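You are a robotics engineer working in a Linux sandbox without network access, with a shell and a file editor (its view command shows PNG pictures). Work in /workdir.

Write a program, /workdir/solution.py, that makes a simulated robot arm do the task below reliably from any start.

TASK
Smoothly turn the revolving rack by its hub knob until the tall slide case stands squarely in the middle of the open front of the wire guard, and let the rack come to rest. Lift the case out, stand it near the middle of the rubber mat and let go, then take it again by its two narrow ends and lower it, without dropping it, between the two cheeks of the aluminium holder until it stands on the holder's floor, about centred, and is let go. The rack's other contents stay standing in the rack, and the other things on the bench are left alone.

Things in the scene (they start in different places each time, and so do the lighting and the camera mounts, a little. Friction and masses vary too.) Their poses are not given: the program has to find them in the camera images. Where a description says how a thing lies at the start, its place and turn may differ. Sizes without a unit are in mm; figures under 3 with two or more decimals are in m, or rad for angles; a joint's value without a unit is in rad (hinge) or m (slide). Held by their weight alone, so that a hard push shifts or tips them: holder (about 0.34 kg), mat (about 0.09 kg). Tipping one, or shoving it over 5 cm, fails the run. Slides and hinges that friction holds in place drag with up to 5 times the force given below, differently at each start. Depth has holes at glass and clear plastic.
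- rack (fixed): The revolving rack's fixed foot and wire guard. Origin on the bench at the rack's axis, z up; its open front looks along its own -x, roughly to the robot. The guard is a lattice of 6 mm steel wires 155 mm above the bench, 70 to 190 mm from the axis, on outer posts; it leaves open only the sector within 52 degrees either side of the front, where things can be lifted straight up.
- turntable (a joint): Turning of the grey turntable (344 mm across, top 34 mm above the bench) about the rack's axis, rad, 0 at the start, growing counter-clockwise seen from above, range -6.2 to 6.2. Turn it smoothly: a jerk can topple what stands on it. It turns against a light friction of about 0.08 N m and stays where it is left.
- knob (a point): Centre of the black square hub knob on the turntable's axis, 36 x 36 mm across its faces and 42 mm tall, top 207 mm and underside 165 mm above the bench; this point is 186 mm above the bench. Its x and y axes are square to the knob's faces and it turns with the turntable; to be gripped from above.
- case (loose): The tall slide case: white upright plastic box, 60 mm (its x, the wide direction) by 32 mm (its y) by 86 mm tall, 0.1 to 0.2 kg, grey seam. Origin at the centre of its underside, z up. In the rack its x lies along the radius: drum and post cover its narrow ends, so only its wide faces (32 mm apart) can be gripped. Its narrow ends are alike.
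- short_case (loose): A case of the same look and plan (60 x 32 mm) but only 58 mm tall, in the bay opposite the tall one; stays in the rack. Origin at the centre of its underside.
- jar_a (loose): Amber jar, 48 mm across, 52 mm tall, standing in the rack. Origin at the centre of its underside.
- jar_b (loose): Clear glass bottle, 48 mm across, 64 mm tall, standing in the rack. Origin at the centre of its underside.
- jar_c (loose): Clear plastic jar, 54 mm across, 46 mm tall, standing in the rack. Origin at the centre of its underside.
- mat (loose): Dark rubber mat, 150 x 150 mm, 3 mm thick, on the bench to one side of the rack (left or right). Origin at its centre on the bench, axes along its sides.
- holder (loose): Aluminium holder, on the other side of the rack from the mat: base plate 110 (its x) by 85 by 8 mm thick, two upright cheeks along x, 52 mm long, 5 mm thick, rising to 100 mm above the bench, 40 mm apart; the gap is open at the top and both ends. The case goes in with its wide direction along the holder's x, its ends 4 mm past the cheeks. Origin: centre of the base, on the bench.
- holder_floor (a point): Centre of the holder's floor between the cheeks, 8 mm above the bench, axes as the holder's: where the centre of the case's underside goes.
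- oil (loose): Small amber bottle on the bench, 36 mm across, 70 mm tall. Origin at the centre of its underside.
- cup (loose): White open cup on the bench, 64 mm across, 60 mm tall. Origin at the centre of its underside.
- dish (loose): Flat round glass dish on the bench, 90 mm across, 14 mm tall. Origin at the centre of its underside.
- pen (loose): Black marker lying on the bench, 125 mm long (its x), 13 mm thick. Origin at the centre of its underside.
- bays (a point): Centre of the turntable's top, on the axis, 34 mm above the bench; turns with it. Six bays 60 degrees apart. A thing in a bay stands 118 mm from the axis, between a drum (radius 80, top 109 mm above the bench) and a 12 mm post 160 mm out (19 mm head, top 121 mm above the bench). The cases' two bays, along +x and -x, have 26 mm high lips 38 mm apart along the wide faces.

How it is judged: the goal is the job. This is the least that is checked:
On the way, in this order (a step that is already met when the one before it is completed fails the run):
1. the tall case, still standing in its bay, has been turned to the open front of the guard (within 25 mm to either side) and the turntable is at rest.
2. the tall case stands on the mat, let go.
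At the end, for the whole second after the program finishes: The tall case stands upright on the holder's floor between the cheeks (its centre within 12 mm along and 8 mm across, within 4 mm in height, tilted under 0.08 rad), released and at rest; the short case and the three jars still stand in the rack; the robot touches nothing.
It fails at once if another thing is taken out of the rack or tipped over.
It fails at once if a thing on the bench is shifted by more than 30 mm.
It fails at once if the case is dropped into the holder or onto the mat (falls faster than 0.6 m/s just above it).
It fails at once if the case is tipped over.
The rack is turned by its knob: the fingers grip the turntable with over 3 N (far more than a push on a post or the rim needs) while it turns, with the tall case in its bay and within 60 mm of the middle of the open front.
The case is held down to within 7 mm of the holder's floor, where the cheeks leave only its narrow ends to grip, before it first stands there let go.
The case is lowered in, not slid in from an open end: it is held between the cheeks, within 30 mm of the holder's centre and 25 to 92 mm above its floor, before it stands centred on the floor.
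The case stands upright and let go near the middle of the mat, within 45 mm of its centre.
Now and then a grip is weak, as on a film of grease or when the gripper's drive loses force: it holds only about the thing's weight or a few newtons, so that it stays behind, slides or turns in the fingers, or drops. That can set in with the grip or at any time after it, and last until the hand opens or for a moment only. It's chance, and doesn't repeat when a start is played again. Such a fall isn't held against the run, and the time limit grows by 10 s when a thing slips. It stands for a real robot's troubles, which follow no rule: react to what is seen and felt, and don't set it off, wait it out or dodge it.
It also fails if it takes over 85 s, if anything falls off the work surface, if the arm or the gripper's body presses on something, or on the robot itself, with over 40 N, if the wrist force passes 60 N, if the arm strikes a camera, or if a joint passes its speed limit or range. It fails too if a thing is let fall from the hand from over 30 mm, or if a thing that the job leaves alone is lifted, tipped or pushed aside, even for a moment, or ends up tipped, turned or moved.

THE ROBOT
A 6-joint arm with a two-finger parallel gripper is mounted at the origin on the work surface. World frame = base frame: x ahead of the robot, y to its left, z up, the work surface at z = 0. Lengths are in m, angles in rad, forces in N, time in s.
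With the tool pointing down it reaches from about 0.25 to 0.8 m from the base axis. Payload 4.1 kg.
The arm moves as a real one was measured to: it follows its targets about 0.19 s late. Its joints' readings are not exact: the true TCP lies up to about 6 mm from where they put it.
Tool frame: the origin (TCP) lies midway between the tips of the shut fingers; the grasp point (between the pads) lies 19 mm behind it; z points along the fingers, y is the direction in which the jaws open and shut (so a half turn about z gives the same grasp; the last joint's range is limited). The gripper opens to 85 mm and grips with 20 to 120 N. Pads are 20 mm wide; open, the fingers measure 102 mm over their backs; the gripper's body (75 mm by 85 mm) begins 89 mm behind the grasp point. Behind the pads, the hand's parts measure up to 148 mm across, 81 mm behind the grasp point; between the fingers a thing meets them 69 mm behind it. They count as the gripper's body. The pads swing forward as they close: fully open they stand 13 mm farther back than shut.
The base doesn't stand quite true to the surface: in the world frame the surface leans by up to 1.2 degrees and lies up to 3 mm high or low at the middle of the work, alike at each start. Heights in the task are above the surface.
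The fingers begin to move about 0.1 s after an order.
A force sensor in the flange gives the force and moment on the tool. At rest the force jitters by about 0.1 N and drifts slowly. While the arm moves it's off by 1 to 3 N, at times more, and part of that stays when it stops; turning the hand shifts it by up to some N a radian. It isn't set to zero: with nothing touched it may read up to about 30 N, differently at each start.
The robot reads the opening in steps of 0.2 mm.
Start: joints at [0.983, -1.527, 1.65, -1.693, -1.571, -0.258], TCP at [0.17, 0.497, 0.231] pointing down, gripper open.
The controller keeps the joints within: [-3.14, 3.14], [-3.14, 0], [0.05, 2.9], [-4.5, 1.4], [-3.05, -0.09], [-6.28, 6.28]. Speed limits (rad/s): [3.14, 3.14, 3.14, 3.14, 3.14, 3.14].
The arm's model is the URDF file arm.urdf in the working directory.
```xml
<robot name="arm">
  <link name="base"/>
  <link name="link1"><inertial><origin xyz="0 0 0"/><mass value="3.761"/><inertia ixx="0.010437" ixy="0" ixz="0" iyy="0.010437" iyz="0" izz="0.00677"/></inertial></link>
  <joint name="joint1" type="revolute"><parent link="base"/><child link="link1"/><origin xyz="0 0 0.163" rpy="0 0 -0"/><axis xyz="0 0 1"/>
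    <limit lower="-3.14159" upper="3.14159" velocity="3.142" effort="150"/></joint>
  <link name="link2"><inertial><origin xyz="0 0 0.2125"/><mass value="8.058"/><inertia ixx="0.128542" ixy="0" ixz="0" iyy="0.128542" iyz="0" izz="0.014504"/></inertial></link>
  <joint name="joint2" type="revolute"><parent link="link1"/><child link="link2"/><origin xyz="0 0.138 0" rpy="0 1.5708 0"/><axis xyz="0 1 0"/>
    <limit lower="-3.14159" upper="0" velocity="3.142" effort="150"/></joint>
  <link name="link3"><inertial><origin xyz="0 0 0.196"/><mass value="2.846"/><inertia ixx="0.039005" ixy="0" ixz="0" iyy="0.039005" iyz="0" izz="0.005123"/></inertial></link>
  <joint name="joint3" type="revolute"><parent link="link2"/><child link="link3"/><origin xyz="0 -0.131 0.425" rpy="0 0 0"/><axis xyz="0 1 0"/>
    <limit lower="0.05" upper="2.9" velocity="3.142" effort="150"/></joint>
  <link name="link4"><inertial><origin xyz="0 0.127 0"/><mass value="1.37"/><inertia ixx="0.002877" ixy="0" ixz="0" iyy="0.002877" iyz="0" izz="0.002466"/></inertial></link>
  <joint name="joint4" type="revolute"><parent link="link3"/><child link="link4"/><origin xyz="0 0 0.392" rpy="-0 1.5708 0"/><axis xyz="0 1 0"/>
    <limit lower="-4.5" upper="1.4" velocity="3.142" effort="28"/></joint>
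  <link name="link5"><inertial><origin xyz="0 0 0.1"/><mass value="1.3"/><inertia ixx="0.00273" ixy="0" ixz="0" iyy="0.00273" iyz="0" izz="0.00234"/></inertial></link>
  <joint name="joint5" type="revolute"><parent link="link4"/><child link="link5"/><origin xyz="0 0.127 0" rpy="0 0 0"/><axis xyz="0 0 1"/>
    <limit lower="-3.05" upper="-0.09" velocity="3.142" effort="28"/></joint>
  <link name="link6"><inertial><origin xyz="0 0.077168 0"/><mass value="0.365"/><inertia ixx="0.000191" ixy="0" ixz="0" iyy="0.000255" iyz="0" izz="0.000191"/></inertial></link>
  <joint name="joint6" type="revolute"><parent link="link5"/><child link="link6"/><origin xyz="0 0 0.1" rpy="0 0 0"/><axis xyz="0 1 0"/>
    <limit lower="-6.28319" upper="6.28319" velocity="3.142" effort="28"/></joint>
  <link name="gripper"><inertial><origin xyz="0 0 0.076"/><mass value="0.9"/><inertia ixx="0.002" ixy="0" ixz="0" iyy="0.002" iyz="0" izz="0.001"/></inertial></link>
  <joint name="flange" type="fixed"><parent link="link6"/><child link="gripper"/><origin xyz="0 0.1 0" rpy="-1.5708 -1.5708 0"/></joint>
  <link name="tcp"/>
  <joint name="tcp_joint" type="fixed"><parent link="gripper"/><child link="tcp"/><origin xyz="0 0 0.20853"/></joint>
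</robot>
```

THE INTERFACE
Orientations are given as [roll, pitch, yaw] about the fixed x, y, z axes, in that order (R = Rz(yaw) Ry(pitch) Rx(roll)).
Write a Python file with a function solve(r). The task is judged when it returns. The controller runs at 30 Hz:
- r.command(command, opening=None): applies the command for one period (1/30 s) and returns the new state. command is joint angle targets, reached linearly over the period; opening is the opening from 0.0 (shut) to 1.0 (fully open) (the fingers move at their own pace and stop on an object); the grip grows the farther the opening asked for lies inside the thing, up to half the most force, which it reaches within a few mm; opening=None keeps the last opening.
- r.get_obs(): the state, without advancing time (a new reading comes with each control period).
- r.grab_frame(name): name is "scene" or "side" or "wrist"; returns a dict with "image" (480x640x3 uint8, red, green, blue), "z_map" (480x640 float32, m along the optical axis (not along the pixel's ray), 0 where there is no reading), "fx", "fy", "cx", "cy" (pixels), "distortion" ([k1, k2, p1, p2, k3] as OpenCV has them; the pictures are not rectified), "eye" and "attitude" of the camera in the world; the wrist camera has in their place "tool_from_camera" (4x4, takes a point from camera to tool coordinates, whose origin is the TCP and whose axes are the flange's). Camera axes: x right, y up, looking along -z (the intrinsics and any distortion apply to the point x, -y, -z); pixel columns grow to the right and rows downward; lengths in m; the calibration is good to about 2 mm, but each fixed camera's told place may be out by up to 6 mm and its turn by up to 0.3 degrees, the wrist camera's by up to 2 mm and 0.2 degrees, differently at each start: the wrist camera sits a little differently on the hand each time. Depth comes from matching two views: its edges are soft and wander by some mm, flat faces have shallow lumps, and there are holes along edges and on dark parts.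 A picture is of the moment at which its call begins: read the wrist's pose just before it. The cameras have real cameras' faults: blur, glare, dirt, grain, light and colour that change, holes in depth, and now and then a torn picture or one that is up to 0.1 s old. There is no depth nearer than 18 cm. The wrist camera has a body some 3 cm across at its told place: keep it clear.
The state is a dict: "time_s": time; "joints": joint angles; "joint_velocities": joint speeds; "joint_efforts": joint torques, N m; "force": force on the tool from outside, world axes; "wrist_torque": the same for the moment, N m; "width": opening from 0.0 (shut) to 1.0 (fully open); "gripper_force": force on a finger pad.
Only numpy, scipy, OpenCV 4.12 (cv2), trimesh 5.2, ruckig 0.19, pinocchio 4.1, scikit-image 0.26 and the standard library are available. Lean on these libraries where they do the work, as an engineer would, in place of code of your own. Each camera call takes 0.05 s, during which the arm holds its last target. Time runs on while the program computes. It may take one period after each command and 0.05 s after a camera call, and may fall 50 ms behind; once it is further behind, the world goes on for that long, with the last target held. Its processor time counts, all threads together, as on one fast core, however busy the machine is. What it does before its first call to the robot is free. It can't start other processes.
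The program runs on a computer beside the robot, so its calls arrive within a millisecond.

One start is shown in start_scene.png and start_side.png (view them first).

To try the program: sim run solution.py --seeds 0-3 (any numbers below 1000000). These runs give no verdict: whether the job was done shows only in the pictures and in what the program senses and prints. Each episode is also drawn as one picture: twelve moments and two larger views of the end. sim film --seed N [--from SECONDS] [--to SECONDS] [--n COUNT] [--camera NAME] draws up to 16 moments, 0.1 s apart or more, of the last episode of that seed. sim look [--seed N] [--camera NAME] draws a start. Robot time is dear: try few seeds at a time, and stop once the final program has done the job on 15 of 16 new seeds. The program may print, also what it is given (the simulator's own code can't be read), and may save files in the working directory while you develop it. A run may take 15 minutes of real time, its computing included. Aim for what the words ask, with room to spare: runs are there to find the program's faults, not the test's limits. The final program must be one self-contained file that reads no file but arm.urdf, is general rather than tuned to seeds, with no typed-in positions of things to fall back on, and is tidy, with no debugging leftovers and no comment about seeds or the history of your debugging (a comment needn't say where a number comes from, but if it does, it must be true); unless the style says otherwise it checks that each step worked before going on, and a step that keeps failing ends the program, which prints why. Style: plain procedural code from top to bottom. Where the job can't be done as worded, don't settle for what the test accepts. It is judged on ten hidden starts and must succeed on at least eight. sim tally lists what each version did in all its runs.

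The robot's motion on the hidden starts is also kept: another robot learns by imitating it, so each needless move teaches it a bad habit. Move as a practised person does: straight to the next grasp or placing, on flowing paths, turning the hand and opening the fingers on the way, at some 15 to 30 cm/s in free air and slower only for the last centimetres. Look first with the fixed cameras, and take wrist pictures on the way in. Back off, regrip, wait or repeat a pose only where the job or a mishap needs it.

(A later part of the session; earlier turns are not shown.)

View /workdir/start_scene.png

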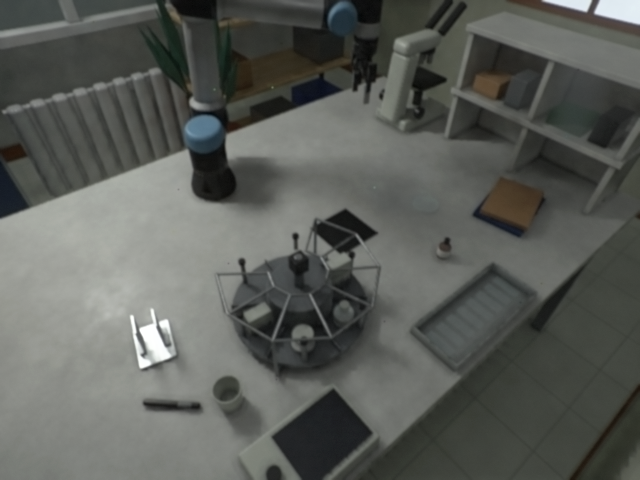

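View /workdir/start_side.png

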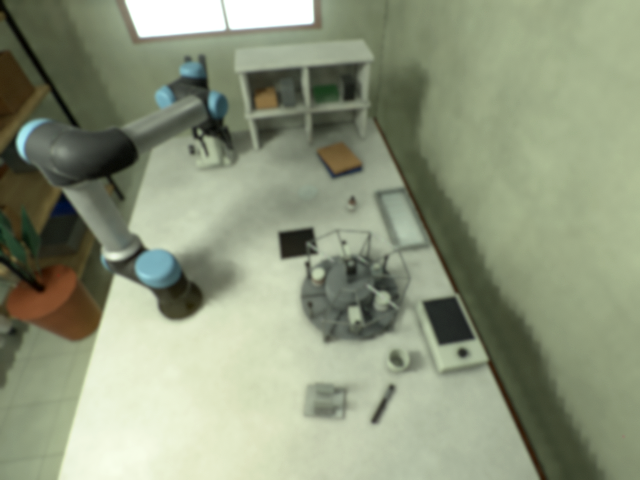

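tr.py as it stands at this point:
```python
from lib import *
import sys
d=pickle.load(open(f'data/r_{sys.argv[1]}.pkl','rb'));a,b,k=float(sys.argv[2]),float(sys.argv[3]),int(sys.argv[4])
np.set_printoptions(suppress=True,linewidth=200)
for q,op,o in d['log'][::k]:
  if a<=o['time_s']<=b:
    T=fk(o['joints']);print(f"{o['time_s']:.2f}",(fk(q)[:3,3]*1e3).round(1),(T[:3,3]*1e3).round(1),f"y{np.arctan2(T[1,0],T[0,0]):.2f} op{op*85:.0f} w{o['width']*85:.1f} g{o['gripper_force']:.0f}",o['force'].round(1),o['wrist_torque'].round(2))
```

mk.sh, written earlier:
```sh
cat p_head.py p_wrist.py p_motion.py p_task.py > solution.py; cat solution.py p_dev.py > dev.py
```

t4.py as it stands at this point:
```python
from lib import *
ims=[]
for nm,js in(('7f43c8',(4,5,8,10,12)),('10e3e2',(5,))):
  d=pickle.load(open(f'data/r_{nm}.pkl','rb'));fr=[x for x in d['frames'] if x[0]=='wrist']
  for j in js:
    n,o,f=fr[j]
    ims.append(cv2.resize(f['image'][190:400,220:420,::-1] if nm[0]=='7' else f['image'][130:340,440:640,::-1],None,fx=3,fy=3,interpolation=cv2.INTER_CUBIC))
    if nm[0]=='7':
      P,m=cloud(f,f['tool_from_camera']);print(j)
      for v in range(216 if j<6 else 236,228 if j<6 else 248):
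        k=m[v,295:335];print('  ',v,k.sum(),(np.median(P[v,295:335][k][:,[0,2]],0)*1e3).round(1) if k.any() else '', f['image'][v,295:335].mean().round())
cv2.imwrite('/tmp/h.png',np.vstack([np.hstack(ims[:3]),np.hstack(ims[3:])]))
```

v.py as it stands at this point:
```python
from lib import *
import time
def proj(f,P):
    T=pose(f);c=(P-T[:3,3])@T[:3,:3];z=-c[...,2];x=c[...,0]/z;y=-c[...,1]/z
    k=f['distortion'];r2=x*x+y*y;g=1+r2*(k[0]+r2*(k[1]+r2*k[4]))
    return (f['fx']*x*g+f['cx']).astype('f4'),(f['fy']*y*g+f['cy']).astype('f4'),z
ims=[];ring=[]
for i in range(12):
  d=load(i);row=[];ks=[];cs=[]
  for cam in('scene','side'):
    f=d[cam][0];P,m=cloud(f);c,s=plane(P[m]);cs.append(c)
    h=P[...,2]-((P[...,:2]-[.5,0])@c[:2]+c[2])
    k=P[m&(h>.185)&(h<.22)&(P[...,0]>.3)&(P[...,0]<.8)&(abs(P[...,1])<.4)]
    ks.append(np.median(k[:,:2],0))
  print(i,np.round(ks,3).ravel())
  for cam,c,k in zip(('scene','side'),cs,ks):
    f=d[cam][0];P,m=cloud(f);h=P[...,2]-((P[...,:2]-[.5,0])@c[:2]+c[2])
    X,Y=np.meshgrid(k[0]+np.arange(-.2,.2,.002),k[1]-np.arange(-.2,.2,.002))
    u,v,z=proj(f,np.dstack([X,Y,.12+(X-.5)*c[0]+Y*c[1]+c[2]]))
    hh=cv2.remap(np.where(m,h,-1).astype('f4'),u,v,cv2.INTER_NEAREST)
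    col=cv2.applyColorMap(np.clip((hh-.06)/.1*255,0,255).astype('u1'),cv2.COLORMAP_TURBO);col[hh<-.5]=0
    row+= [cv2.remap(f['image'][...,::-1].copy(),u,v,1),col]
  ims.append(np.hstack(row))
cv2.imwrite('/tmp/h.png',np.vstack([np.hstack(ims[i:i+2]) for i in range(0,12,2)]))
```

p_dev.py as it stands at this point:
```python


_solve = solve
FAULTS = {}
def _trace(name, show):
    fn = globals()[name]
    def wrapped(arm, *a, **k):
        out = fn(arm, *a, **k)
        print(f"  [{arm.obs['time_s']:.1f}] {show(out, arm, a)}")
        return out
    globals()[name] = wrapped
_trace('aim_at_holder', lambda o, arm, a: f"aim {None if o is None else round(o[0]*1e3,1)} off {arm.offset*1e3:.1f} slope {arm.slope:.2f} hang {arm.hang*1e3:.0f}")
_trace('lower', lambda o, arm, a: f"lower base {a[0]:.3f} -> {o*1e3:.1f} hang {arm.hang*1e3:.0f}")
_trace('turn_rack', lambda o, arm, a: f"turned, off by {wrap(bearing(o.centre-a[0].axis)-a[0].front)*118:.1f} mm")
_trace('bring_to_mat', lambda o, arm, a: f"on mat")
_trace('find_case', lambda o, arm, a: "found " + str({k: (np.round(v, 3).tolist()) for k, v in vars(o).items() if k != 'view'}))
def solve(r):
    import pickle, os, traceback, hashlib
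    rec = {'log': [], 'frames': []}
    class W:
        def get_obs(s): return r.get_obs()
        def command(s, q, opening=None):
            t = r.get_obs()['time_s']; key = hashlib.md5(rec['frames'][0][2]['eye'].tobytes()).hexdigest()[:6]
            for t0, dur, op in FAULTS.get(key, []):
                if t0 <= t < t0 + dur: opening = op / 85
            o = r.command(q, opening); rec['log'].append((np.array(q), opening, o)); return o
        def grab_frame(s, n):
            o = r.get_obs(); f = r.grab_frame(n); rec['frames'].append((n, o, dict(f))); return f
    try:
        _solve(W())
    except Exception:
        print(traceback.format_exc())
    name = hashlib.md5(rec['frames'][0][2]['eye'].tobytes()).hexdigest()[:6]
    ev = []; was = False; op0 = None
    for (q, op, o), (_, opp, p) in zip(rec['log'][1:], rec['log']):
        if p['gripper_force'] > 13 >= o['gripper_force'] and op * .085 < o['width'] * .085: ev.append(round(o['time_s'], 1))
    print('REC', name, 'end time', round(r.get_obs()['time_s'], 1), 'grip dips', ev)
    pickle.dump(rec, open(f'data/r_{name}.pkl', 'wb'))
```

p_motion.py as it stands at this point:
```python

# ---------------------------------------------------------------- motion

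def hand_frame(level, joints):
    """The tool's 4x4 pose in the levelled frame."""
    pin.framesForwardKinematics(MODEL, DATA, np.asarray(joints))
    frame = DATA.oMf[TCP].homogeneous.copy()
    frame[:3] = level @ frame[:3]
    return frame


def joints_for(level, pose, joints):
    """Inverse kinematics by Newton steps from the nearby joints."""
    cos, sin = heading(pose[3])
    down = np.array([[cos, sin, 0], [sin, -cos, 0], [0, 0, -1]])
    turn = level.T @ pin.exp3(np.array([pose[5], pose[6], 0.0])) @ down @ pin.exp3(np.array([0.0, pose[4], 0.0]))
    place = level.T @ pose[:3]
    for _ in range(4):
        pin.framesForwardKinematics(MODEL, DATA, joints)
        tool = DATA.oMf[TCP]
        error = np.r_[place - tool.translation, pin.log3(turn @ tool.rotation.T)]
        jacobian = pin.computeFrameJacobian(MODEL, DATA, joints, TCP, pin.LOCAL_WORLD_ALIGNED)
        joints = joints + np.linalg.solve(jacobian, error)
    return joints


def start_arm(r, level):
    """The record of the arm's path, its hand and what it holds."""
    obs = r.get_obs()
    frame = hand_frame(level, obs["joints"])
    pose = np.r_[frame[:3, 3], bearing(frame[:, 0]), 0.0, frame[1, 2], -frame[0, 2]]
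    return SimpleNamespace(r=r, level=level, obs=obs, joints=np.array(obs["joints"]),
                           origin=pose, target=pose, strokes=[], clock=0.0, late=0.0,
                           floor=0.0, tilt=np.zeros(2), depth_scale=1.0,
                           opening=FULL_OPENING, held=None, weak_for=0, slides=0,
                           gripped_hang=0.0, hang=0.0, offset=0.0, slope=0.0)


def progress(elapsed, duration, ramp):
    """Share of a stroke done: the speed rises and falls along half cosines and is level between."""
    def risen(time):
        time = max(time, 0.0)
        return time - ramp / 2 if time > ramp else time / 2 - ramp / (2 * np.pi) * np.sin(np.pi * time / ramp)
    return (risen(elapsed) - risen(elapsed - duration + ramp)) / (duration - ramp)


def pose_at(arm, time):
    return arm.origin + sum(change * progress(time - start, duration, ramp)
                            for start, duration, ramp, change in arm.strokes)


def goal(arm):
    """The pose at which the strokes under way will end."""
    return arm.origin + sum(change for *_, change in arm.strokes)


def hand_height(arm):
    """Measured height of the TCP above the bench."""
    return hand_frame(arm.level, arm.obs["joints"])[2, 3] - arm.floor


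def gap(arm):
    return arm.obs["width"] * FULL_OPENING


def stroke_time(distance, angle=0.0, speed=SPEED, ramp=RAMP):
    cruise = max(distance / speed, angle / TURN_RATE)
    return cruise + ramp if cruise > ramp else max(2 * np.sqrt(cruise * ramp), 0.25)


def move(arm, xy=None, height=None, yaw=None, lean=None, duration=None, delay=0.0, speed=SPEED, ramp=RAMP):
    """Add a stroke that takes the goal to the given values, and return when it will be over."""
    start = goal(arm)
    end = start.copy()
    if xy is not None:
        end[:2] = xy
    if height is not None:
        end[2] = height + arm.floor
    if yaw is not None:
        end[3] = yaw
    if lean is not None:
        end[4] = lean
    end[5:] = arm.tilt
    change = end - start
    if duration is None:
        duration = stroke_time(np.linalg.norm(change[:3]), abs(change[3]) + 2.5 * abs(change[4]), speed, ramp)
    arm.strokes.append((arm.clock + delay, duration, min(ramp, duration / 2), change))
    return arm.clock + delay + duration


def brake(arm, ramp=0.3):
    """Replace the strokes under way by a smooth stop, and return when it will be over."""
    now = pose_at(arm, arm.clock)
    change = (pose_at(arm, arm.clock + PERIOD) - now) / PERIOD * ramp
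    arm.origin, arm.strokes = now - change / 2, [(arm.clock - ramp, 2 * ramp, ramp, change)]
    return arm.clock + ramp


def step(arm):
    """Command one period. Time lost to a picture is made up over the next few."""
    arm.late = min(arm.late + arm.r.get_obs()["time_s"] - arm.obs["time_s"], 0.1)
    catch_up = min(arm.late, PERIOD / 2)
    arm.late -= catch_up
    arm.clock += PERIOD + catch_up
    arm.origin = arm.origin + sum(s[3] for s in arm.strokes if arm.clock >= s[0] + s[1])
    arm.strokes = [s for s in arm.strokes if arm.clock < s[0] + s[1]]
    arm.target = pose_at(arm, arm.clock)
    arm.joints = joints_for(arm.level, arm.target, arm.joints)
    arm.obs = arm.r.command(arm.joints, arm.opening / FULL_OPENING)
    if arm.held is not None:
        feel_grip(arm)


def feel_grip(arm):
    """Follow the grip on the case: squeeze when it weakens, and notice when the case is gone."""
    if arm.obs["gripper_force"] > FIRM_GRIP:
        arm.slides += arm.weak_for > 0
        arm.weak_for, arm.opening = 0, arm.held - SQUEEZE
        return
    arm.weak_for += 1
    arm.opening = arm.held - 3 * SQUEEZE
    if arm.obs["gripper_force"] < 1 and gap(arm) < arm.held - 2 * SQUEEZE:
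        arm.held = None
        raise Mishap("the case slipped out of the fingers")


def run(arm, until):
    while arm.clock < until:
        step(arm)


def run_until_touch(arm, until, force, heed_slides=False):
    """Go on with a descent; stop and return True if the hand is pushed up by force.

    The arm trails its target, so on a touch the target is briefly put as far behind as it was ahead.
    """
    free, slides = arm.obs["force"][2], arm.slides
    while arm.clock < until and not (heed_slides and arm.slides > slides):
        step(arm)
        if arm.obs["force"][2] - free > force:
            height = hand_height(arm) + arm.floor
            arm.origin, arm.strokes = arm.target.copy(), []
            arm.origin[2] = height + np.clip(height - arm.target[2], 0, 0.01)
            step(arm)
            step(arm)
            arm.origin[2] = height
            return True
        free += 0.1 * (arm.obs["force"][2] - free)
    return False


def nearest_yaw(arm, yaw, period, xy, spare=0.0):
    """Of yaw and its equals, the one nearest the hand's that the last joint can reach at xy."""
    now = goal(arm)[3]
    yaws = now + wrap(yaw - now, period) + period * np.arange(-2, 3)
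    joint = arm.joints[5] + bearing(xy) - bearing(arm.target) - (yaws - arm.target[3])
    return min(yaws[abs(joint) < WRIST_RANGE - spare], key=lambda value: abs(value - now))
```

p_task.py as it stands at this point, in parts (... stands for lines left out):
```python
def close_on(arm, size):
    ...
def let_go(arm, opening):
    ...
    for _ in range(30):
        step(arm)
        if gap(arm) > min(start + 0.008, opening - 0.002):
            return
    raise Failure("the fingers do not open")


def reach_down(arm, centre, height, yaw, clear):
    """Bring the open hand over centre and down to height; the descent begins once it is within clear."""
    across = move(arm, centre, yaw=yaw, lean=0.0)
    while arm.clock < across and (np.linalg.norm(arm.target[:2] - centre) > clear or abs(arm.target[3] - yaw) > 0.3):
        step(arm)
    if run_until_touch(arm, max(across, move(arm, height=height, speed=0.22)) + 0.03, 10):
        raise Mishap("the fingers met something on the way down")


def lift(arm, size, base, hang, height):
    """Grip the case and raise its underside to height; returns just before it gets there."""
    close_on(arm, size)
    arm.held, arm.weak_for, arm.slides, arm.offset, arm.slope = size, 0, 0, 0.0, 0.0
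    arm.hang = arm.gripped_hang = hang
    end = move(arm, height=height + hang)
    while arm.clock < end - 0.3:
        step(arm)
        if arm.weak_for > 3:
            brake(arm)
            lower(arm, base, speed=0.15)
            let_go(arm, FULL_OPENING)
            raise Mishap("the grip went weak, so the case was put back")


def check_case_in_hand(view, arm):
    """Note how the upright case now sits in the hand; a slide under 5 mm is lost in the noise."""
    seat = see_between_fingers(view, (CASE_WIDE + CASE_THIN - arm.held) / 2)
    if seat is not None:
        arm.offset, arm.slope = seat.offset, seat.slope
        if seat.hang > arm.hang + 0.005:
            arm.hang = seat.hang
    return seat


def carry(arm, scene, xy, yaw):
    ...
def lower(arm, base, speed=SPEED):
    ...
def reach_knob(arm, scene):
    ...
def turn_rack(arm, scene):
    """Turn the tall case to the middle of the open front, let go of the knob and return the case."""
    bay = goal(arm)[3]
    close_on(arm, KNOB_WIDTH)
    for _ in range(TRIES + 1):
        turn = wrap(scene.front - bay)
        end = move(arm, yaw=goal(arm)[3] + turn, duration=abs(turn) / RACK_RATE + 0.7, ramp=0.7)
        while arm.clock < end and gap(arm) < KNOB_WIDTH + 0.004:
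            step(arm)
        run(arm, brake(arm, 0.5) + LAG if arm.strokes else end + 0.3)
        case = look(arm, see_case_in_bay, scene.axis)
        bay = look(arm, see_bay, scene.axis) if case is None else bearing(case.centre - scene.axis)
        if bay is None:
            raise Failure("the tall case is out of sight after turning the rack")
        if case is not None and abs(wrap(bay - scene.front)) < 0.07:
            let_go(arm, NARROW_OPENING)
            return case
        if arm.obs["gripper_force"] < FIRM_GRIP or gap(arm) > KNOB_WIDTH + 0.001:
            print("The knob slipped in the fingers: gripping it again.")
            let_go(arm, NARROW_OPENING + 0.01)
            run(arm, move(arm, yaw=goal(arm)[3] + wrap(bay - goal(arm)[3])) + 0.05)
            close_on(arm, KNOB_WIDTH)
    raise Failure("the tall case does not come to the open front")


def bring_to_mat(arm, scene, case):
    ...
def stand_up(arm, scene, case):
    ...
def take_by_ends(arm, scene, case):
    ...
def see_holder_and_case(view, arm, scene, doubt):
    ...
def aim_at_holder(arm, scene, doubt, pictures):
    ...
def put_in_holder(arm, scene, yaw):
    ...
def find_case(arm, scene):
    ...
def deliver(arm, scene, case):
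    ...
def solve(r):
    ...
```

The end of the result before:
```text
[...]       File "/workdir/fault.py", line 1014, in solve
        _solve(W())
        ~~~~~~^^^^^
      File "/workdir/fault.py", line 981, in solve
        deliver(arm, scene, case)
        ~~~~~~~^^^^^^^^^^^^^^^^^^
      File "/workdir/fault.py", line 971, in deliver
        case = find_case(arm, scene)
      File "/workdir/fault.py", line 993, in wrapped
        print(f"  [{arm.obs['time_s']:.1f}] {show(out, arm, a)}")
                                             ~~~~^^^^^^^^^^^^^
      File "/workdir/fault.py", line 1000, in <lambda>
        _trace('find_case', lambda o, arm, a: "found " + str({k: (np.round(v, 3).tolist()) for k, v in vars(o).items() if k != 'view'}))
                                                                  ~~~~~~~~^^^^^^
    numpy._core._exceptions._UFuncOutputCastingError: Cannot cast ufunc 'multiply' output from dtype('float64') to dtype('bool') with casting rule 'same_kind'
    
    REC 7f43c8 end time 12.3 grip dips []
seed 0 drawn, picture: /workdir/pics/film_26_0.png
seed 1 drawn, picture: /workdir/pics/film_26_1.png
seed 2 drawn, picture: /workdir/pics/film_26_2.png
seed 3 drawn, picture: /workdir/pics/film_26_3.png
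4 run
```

```bash
cd /workdir; sed -i 's/np.round(v, 3)/np.round(v * 1.0, 3)/' p_dev.py; wc -l solution.py; python tr.py 10e3e2 5.8 11 3 | cut -c1-150; python tr.py 10e3e2 13.0 14.0 1
cat > t7.py <<'E'
import pickle,sys
exec(open('solution.py').read())
class R:
    def __init__(s,d): s.d=d
    def grab_frame(s,n): return dict(s.f) if n=='wrist' else [x for x in s.d['frames'] if x[0]==n][0][2]
    def get_obs(s): return s.o
ims=[]
for nm in sys.argv[1:]:
  d=pickle.load(open(f'data/r_{nm}.pkl','rb'));r=R(d);L,w=survey(r);fr=[x for x in d['frames'] if x[0]=='wrist']
  r.o=fr[0][1];r.f=fr[0][2];arm=start_arm(r,L);k=see_rack(wrist_view(arm),w.axis);arm.depth_scale=k.scale;w.axis=k.axis
  n,r.o,r.f=fr[-1];c=see_loose_case(wrist_view(arm),w);print(nm,{k:v for k,v in vars(c).items() if k!='view'});ims.append(r.f['image'][...,::-1])
cv2.imwrite('/tmp/h.png',np.vstack([np.hstack(ims[:2]),np.hstack(ims[2:])]))
E
python t7.py 10e3e2 bb23a9 1fcf34 7f43c8
```

View /tmp/h.png

```text
984 solution.py
5.83 [ 589.2 -115.1  175.4] [ 590.7 -114.8  176.3] y-1.64 op34 w35.2 g28 [ 19.9  -3.9 -12.2] [ 0.28 -3.87  0.12]
5.93 [ 589.2 -115.1  175.4] [ 590.8 -114.8  176.3] y-1.72 op34 w35.2 g28 [ 20.4  -3.8 -11.8] [ 0.27 -4.03  0.1 ]
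6.03 [ 589.2 -115.1  175.4] [ 590.8 -114.8  176.3] y-1.81 op46 w35.2 g28 [ 20.   -3.8 -12.3] [ 0.32 -4.18  0.11]
6.13 [ 589.2 -115.1  175.4] [ 590.5 -114.6  175.9] y-1.90 op46 w38.6 g0 [ -0.   -7.1 -15.5] [-0.26  0.27 -0.05]
6.23 [ 589.2 -115.1  175.4] [ 589.2 -115.   175.4] y-1.99 op46 w46.0 g0 [  0.5  -7.  -14.7] [-0.2   0.1  -0.04]
6.33 [ 589.2 -115.1  175.4] [ 589.2 -115.1  175.4] y-2.08 op46 w46.0 g0 [  0.3  -6.1 -14.4] [-0.17  0.09 -0.03]
6.43 [ 589.2 -115.1  175.4] [ 589.2 -115.1  175.4] y-2.16 op46 w46.0 g0 [ -0.6  -5.8 -14.7] [-0.15  0.12 -0.05]
6.53 [ 589.2 -115.1  175.4] [ 589.4 -115.   175.5] y-2.23 op46 w46.0 g2 [  3.4  -4.6 -15.7] [ 0.36 -1.18  0.05]
6.63 [ 589.2 -115.1  175.4] [ 590.  -114.6  175.5] y-2.28 op46 w46.0 g4 [  8.8  -1.9 -17.8] [ 0.83 -2.72  0.18]
6.73 [ 589.2 -115.1  175.4] [ 589.9 -114.7  175.5] y-2.30 op46 w46.0 g3 [  5.6  -3.3 -16.6] [ 0.43 -1.71  0.09]
6.83 [ 589.2 -115.1  175.4] [ 589.6 -114.8  175.5] y-2.31 op46 w46.0 g2 [  2.8  -3.1 -16.1] [ 0.36 -1.21  0.07]
6.98 [ 589.2 -115.1  175.4] [ 589.7 -114.8  175.5] y-2.32 op46 w46.0 g2 [  3.8  -2.8 -16.4] [ 0.44 -1.45  0.08]
7.08 [ 589.2 -115.1  175.4] [ 589.7 -114.8  175.5] y-2.32 op70 w46.0 g2 [  4.4  -3.  -16.9] [ 0.45 -1.47  0.09]
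7.18 [ 589.2 -115.1  175.4] [ 589.3 -115.   175.4] y-2.32 op70 w54.3 g0 [ -2.   -4.5 -14.6] [-0.11  0.16 -0.04]
7.28 [ 589.2 -115.1  175.4] [ 589.2 -115.1  175.4] y-2.32 op70 w68.8 g0 [ -1.2  -4.5 -14.6] [-0.09  0.15 -0.03]
7.38 [ 589.2 -115.1  175.4] [ 589.2 -115.1  175.4] y-2.31 op70 w70.1 g0 [ -1.   -5.2 -14.8] [-0.11  0.14 -0.04]
7.48 [ 589.2 -115.1  175.4] [ 589.2 -115.1  175.4] y-2.28 op70 w70.1 g0 [ -0.4  -5.  -15.1] [-0.14  0.13 -0.03]
7.58 [ 589.2 -115.1  175.4] [ 589.2 -115.1  175.4] y-2.22 op70 w70.1 g0 [  0.4  -5.3 -15.3] [-0.12  0.12 -0.03]
7.68 [ 589.2 -115.1  175.4] [ 589.2 -115.1  175.4] y-2.14 op70 w70.1 g0 [ -0.6  -5.7 -14.6] [-0.14  0.1  -0.03]
7.78 [ 589.2 -115.1  175.4] [ 589.2 -115.1  175.4] y-2.08 op70 w70.1 g0 [  1.   -5.  -15.5] [-0.12  0.09 -0.04]
7.88 [ 589.2 -115.1  175.4] [ 589.2 -115.1  175.4] y-2.04 op34 w70.1 g0 [  0.9  -6.3 -14.2] [-0.19  0.09 -0.02]
7.98 [ 589.2 -115.1  175.4] [ 589.2 -115.1  175.4] y-2.03 op34 w66.4 g0 [  1.   -6.4 -15.1] [-0.2   0.08 -0.05]
8.08 [ 589.2 -115.1  175.4] [ 589.2 -115.1  175.4] y-2.02 op34 w51.6 g0 [  1.5  -5.9 -14.9] [-0.17  0.07 -0.02]
8.18 [ 589.2 -115.1  175.4] [ 589.6 -115.3  175.6] y-2.02 op34 w36.9 g11 [ 22.8 -15.3 -17.7] [-2.59 -5.73 -0.2 ]
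8.28 [ 589.2 -115.1  175.4] [ 590.5 -115.8  176. ] y-2.02 op34 w34.9 g23 [ 16.9 -12.1 -16.3] [-1.61 -3.91 -0.28]
8.38 [ 589.2 -115.1  175.4] [ 590.5 -115.7  176. ] y-2.02 op34 w34.9 g23 [ 16.8 -11.7 -16.1] [-1.59 -3.91 -0.3 ]
8.48 [ 589.2 -115.1  175.4] [ 590.5 -115.7  176. ] y-2.02 op34 w34.9 g23 [ 17.2 -12.1 -16. ] [-1.59 -3.91 -0.22]
8.58 [ 589.2 -115.1  175.4] [ 590.5 -115.8  176. ] y-2.02 op34 w34.9 g22 [ 17.2 -11.7 -16.4] [-1.64 -3.89  0.05]
8.68 [ 589.2 -115.1  175.4] [ 590.5 -115.7  176. ] y-2.04 op34 w34.9 g22 [ 16.7 -12.2 -16.7] [-1.64 -3.84  0.08]
8.78 [ 589.2 -115.1  175.4] [ 590.5 -115.7  176. ] y-2.07 op34 w34.9 g22 [ 17.5 -11.6 -16.3] [-1.61 -3.81  0.1 ]
8.88 [ 589.2 -115.1  175.4] [ 590.5 -115.7  176. ] y-2.12 op34 w34.9 g22 [ 15.8 -11.2 -16.7] [-1.52 -3.74  0.11]
8.98 [ 589.2 -115.1  175.4] [ 590.5 -115.7  176. ] y-2.19 op34 w34.9 g22 [ 14.8 -11.8 -15.3] [-1.47 -3.67  0.1 ]
9.08 [ 589.2 -115.1  175.4] [ 590.4 -115.7  176. ] y-2.27 op34 w34.9 g22 [ 13.3 -11.3 -15.5] [-1.39 -3.57  0.08]
9.18 [ 589.2 -115.1  175.4] [ 590.4 -115.6  176. ] y-2.35 op34 w34.9 g22 [ 13.6 -10.4 -15.2] [-1.28 -3.55  0.1 ]
9.28 [ 589.2 -115.1  175.4] [ 590.4 -115.6  176. ] y-2.44 op34 w34.9 g23 [ 13.1  -9.6 -15.2] [-1.17 -3.5   0.11]
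9.38 [ 589.2 -115.1  175.4] [ 590.4 -115.6  176. ] y-2.53 op34 w34.9 g23 [ 12.3  -8.5 -16.1] [-1.05 -3.47  0.12]
9.48 [ 589.2 -115.1  175.4] [ 590.4 -115.6  176. ] y-2.62 op34 w34.9 g23 [ 11.9  -8.3 -15.7] [-1.   -3.47  0.1 ]
9.58 [ 589.2 -115.1  175.4] [ 590.4 -115.5  176. ] y-2.71 op34 w34.9 g23 [ 10.6  -7.2 -15.3] [-0.93 -3.43  0.11]
9.68 [ 589.2 -115.1  175.4] [ 590.4 -115.5  176. ] y-2.80 op34 w34.9 g23 [ 10.7  -7.  -15.6] [-0.87 -3.44  0.11]
9.78 [ 589.2 -115.1  175.4] [ 590.4 -115.5  176. ] y-2.89 op34 w34.9 g23 [  9.7  -5.8 -15.8] [-0.81 -3.46  0.09]
9.88 [ 589.2 -115.1  175.4] [ 590.4 -115.5  176. ] y-2.98 op34 w34.9 g23 [  9.   -5.2 -15.9] [-0.75 -3.48  0.09]
9.98 [ 589.2 -115.1  175.4] [ 590.4 -115.4  176. ] y-3.07 op34 w34.9 g23 [  8.5  -3.6 -16.3] [-0.68 -3.51  0.08]
10.08 [ 589.2 -115.1  175.4] [ 590.4 -115.4  176. ] y3.13 op34 w34.9 g23 [  9.4  -1.7 -15.9] [-0.61 -3.54  0.06]
10.18 [ 589.2 -115.1  175.4] [ 590.4 -115.4  176. ] y3.07 op34 w34.9 g23 [  9.2  -1.8 -16.2] [-0.58 -3.55  0.05]
10.28 [ 589.2 -115.1  175.4] [ 590.4 -115.4  176. ] y3.02 op34 w34.9 g23 [  9.3  -2.  -16.1] [-0.59 -3.57  0.06]
10.38 [ 589.2 -115.1  175.4] [ 590.4 -115.4  176. ] y2.99 op34 w34.9 g23 [  8.6  -1.3 -15.8] [-0.56 -3.57  0.04]
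10.48 [ 589.2 -115.1  175.4] [ 590.4 -115.4  176. ] y2.97 op34 w34.9 g23 [  9.4  -0.6 -15.9] [-0.52 -3.58  0.05]
10.58 [ 589.2 -115.1  175.4] [ 590.4 -115.4  176. ] y2.96 op34 w34.9 g23 [  9.   -0.8 -15.9] [-0.53 -3.56  0.05]
10.68 [ 589.2 -115.1  175.4] [ 590.4 -115.4  176. ] y2.96 op34 w34.9 g23 [  9.4  -0.6 -15.7] [-0.56 -3.6   0.05]
10.83 [ 589.2 -115.1  175.4] [ 590.4 -115.4  176. ] y2.96 op60 w34.9 g23 [  8.9  -0.9 -15.6] [-0.52 -3.58  0.05]
10.93 [ 589.2 -115.1  175.4] [ 589.9 -115.2  175.6] y2.96 op60 w38.6 g0 [ -3.8   1.2 -14.9] [ 0.12  0.02 -0.04]
13.00 [474.6 -89.9  80.9] [474.8 -90.   81.1] y2.95 op30 w31.0 g25 [-5.5  2.1 -9.8] [ 0.29  0.47 -0.02]
13.03 [474.6 -89.9  80.9] [474.8 -90.   81.1] y2.95 op30 w31.0 g25 [-5.7  2.2 -9.4] [ 0.31  0.5  -0.03]
13.07 [474.6 -89.9  81.1] [474.8 -90.   81.1] y2.95 op30 w31.0 g25 [-5.4  2.3 -9.4] [ 0.31  0.51 -0.02]
13.10 [474.6 -89.9  81.7] [474.8 -90.   81.1] y2.95 op30 w31.0 g25 [ -5.5   2.1 -10.3] [ 0.28  0.44 -0.03]
13.13 [474.6 -90.   82.8] [474.8 -90.   81.1] y2.95 op30 w31.0 g25 [ -4.3   1.7 -12.6] [ 0.09  0.03 -0.07]
13.17 [474.6 -90.   84.5] [474.7 -89.9  81.2] y2.95 op30 w31.0 g25 [ -4.5   2.  -15.2] [ 0.12  0.09 -0.05]
13.20 [474.6 -90.   87. ] [474.6 -89.9  81.4] y2.95 op30 w31.2 g21 [ -4.3   1.9 -15.6] [ 0.13  0.1  -0.05]
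13.23 [474.6 -90.1  90.3] [474.5 -89.9  81.9] y2.95 op30 w31.7 g7 [ -4.6   1.7 -15.7] [ 0.12  0.17 -0.03]
13.27 [474.6 -90.2  94.4] [474.5 -89.9  82.9] y2.95 op27 w31.7 g3 [ -5.1   1.5 -15.9] [ 0.1   0.12 -0.04]
13.30 [474.6 -90.3  99.4] [474.5 -90.   84.3] y2.95 op27 w31.7 g3 [ -4.5   0.7 -16.6] [ 0.08  0.12 -0.04]
13.33 [474.6 -90.4 105.2] [474.5 -90.   86.3] y2.95 op27 w31.7 g3 [ -5.6   1.5 -16. ] [ 0.07  0.15 -0.06]
13.37 [474.6 -90.6 111.6] [474.5 -90.   89. ] y2.95 op27 w31.7 g3 [ -4.9   1.8 -16.1] [ 0.08  0.13 -0.05]
13.40 [474.6 -90.7 117.5] [474.5 -90.1  92.4] y2.95 op27 w31.7 g3 [ -5.3   1.9 -16.2] [ 0.11  0.15 -0.05]
13.43 [474.5 -90.8 122.5] [474.5 -90.2  96.4] y2.95 op27 w31.7 g2 [ -5.6   2.4 -15.4] [ 0.18  0.12 -0.05]
13.47 [474.5 -90.9 126.1] [474.6 -90.3 101. ] y2.95 op27 w31.7 g2 [ -5.5   2.3 -15.4] [ 0.22  0.1  -0.04]
13.50 [474.5 -90.9 128.2] [474.7 -90.5 105.8] y2.95 op27 w31.7 g2 [ -4.8   2.5 -15.1] [ 0.22  0.1  -0.02]
13.53 [474.5 -90.9 128.7] [474.8 -90.6 110.5] y2.95 op27 w31.7 g2 [ -4.7   3.2 -15.6] [ 0.22  0.08 -0.03]
13.57 [474.5 -90.9 127.8] [474.9 -90.8 114.9] y2.95 op27 w31.7 g3 [ -5.2   1.8 -14.7] [ 0.17  0.09 -0.04]
13.60 [474.5 -90.9 125.7] [474.9 -90.9 118.5] y2.95 op27 w31.5 g3 [ -4.6   1.6 -14.6] [ 0.16  0.08 -0.03]
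13.63 [474.5 -90.8 122.9] [474.9 -90.9 121.2] y2.95 op27 w31.5 g3 [ -4.8   1.  -14.8] [ 0.14  0.11 -0.03]
13.67 [474.5 -90.7 119.6] [474.9 -91.  122.8] y2.95 op27 w28.3 g0 [ -4.4   1.5 -14.2] [ 0.11  0.11 -0.04]
13.70 [474.6 -90.7 116.3] [474.9 -91.  123.4] y2.95 op85 w27.5 g0 [ -4.4   1.4 -14.2] [ 0.11  0.11 -0.05]
13.73 [474.6 -90.6 113.3] [474.9 -91.  123.1] y2.95 op85 w27.5 g0 [ -4.3   1.7 -14. ] [ 0.1   0.11 -0.03]
13.77 [474.6 -90.5 111. ] [474.9 -90.9 121.9] y2.95 op85 w27.5 g7 [-6.8  2.2 -3.4] [-0.01  0.55 -0.03]
13.80 [474.6 -90.5 109.8] [475.1 -91.1 121. ] y2.95 op85 w30.7 g19 [-14.4   0.7  24.3] [0.35 2.98 0.07]
13.83 [474.6 -90.5 109.8] [475.7 -91.3 119.9] y2.95 op85 w35.9 g26 [-17.    3.8  37.1] [2.31 3.32 0.24]
13.87 [474.6 -90.5 111.1] [476.2 -91.3 118.9] y2.95 op85 w40.8 g28 [-15.    5.2  42.1] [2.73 2.58 0.21]
13.90 [474.6 -90.6 113.8] [476.7 -91.3 117.9] y2.95 op85 w46.0 g25 [-10.5   5.6  36.6] [2.83 1.24 0.12]
13.93 [474.6 -90.7 117.6] [476.8 -91.1 116.7] y2.95 op85 w50.9 g13 [-6.   3.9 12.4] [1.85 0.06 0.04]
13.97 [474.5 -90.8 122.5] [475.8 -90.8 115.3] y2.95 op85 w55.8 g0 [ -6.5   1.1 -14. ] [ 0.02  0.23 -0.05]
14.00 [474.5 -90.9 128.3] [474.8 -90.6 114.6] y2.95 op85 w60.7 g0 [ -4.8   2.5 -15.7] [ 0.16  0.15 -0.06]
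10e3e2 {'upright': True, 'centre': array([ 0.47658856, -0.0956524 ]), 'yaw': np.float64(2.9522613411611167), 'base': 0.034}
bb23a9 {'upright': False, 'centre': array([0.37013065, 0.16504607]), 'base': np.float64(0.002037455879453358), 'width': 0.06, 'height': 0.032, 'yaw': np.float64(1.4222739633300496)}
1fcf34 {'upright': False, 'centre': array([0.19412106, 0.06347973]), 'base': np.float64(-0.0001707532483007923), 'width': 0.032, 'height': 0.06, 'yaw': np.float64(2.9954419682337163)}
7f43c8 {'upright': True, 'centre': array([ 0.41201193, -0.09988205]), 'yaw': np.float64(0.005416315178759837), 'base': 0.034}
```

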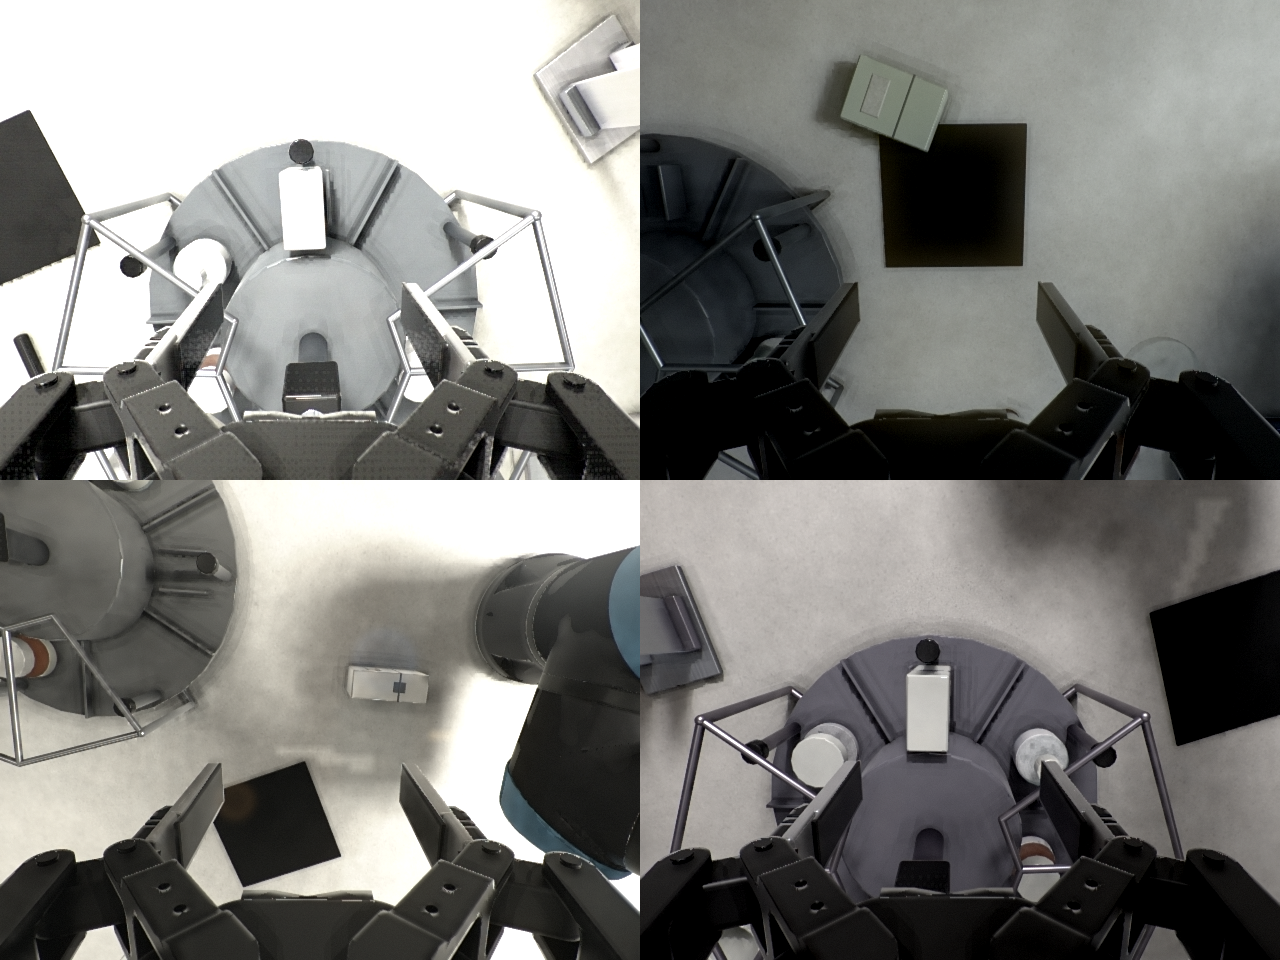

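```bash
cd /workdir; python - <<'E'
def sub(p,a,b):
    s=open(p).read();assert a in s,(p,a);open(p,'w').write(s.replace(a,b))
sub('p_motion.py','squeeze when it weakens, and notice','note when it is weak or has been, and notice')
sub('p_motion.py','''        arm.weak_for, arm.opening = 0, arm.held - SQUEEZE
''','''        arm.weak_for = 0
''')
sub('p_motion.py','''    arm.opening = arm.held - 3 * SQUEEZE
''','')
sub('p_motion.py','arm.held - 2 * SQUEEZE','arm.held - 0.7 * SQUEEZE')
s=open('p_task.py').read()
a=s.index("def lift(");b=s.index("def check_case_in_hand")
s=s[:a]+'''def lift(arm, size, base, hang, height):
    """Grip the case and raise its underside to height; returns just before it gets there."""
    for _ in range(TRIES):
        close_on(arm, size)
        arm.held, arm.weak_for, arm.slides, arm.offset, arm.slope = size, 0, 0, 0.0, 0.0
        arm.hang = arm.gripped_hang = hang
        end = move(arm, height=height + hang)
        while arm.clock < end - 0.3 and arm.weak_for <= 3:
            step(arm)
        if arm.weak_for <= 3:
            return
        print("The grip went weak: putting the case back to grip it again.")
        run(arm, brake(arm, 0.2) + LAG)
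        arm.hang = min(hand_height(arm) - base, hang + 0.03)
        lower(arm, base, speed=0.1)
        let_go(arm, size + 0.024)
        run(arm, move(arm, height=base + hang) + 0.05)
    raise Failure("the grip keeps going weak")


'''+s[b:]
s=s.replace('''def reach_down(arm, centre, height, yaw, clear):
    """Bring the open hand over centre and down to height; the descent begins once it is within clear."""
''','''def reach_down(arm, centre, height, yaw, clear):
    """Bring the open hand over centre and down to height; the descent begins once it is within clear."""
    if np.linalg.norm(centre) < 0.19:
        raise Failure("the case has come down too near the robot's base")
''')
s=s.replace('''    close_on(arm, KNOB_WIDTH)
    for _ in range(TRIES + 1):
        turn = wrap(scene.front - bay)
        end = move(arm, yaw=goal(arm)[3] + turn,''','''    close_on(arm, KNOB_WIDTH)
    for _ in range(TRIES + 1):
        # The knob pulls the hand onto the axis; going with it keeps the side load off the rack.
        move(arm, hand_frame(arm.level, arm.obs["joints"])[:2, 3], duration=0.3)
        turn = wrap(scene.front - bay)
        end = move(arm, yaw=goal(arm)[3] + turn,''')
open('p_task.py','w').write(s)
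E
sh mk.sh; cp dev.py fault.py; cat >> fault.py <<'E'
FAULTS = {'10e3e2': [(20.9, .3, 64)], 'bb23a9': [(11.2, .3, 36)], '1fcf34': [(17.6, .3, 64)], '7f43c8': [(12.0, .3, 36)]}
E
sim run fault.py --seeds 0-3
```

```text
seed 0: ran (52.05 s)
  peaks (forces smoothed over 0.04 s; joint_speed as a share of its limit): {'wrist_N': 18.66, 'joint_speed': 0.57}
  printed:
      [8.4] turned, off by -5.8 mm
      [14.4] lower base 0.003 -> 2.2 hang 42
      [14.5] on mat
      [19.8] aim 2.7 off -0.6 slope 0.00 hang 42
      [20.5] aim 2.1 off -0.9 slope 0.00 hang 42
    Mishap: the case slipped out of the fingers.
      [22.7] found {'upright': 0.0, 'centre': [0.563, 0.262], 'base': 0.0, 'width': 0.032, 'height': 0.06, 'yaw': 0.293}
      [31.7] lower base 0.003 -> -0.5 hang 28
      [39.0] lower base 0.003 -> -2.4 hang 43
      [46.2] aim 1.4 off -0.0 slope 0.00 hang 42
      [47.0] aim 1.1 off 0.1 slope 0.00 hang 42
      [49.4] lower base 0.008 -> 0.4 hang 42
    Done: the case stands in the holder.
    REC 10e3e2 end time 50.8 grip dips []
seed 1: ran (42.93 s)
  peaks (forces smoothed over 0.04 s; joint_speed as a share of its limit): {'wrist_N': 25.21, 'joint_speed': 0.57}
  printed:
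      [7.6] turned, off by 3.6 mm
    Mishap: the case slipped out of the fingers.
      [15.7] found {'upright': 0.0, 'centre': [0.315, 0.103], 'base': -0.0, 'width': 0.032, 'height': 0.06, 'yaw': 3.286}
      [22.7] lower base 0.003 -> 0.6 hang 28
      [30.1] lower base 0.003 -> -3.0 hang 43
      [37.1] aim 2.7 off 0.4 slope 0.00 hang 42
      [37.9] aim 2.5 off 0.4 slope 0.00 hang 42
      [40.3] lower base 0.008 -> 0.8 hang 42
    Done: the case stands in the holder.
    REC bb23a9 end time 41.6 grip dips []
seed 2: ran (30.72 s)
  peaks (forces smoothed over 0.04 s; joint_speed as a share of its limit): {'wrist_N': 28.25, 'joint_speed': 0.57}
  printed:
      [7.0] turned, off by 1.0 mm
      [13.1] lower base 0.003 -> 0.5 hang 42
      [13.2] on mat
    Mishap: the case slipped out of the fingers.
      [20.2] found {'upright': 1.0, 'centre': [0.272, -0.109], 'yaw': 2.989, 'base': 0.0}
      [25.0] aim 4.6 off 2.2 slope 0.00 hang 42
      [25.8] aim 1.2 off 2.4 slope 0.00 hang 42
      [28.1] lower base 0.008 -> 1.5 hang 42
    Done: the case stands in the holder.
    REC 1fcf34 end time 29.4 grip dips []
seed 3: ran (30.48 s)
  peaks (forces smoothed over 0.04 s; joint_speed as a share of its limit): {'wrist_N': 30.28, 'joint_speed': 0.56}
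  printed:
      [8.4] turned, off by 0.5 mm
    Mishap: the case slipped out of the fingers.
      [13.2] found {'upright': 1.0, 'centre': [0.325, 0.018], 'yaw': 0.322, 'base': 0.0}
      [19.4] lower base 0.003 -> 1.8 hang 42
      [19.6] on mat
      [24.6] aim None off 0.5 slope 0.00 hang 42
      [25.4] aim 1.1 off 0.4 slope 0.00 hang 42
      [27.8] lower base 0.008 -> 0.4 hang 42
    Done: the case stands in the holder.
    REC 7f43c8 end time 29.2 grip dips []
seed 0 drawn, picture: /workdir/pics/film_30_0.png
seed 1 drawn, picture: /workdir/pics/film_30_1.png
seed 2 drawn, picture: /workdir/pics/film_30_2.png
seed 3 drawn, picture: /workdir/pics/film_30_3.png
4 run
```

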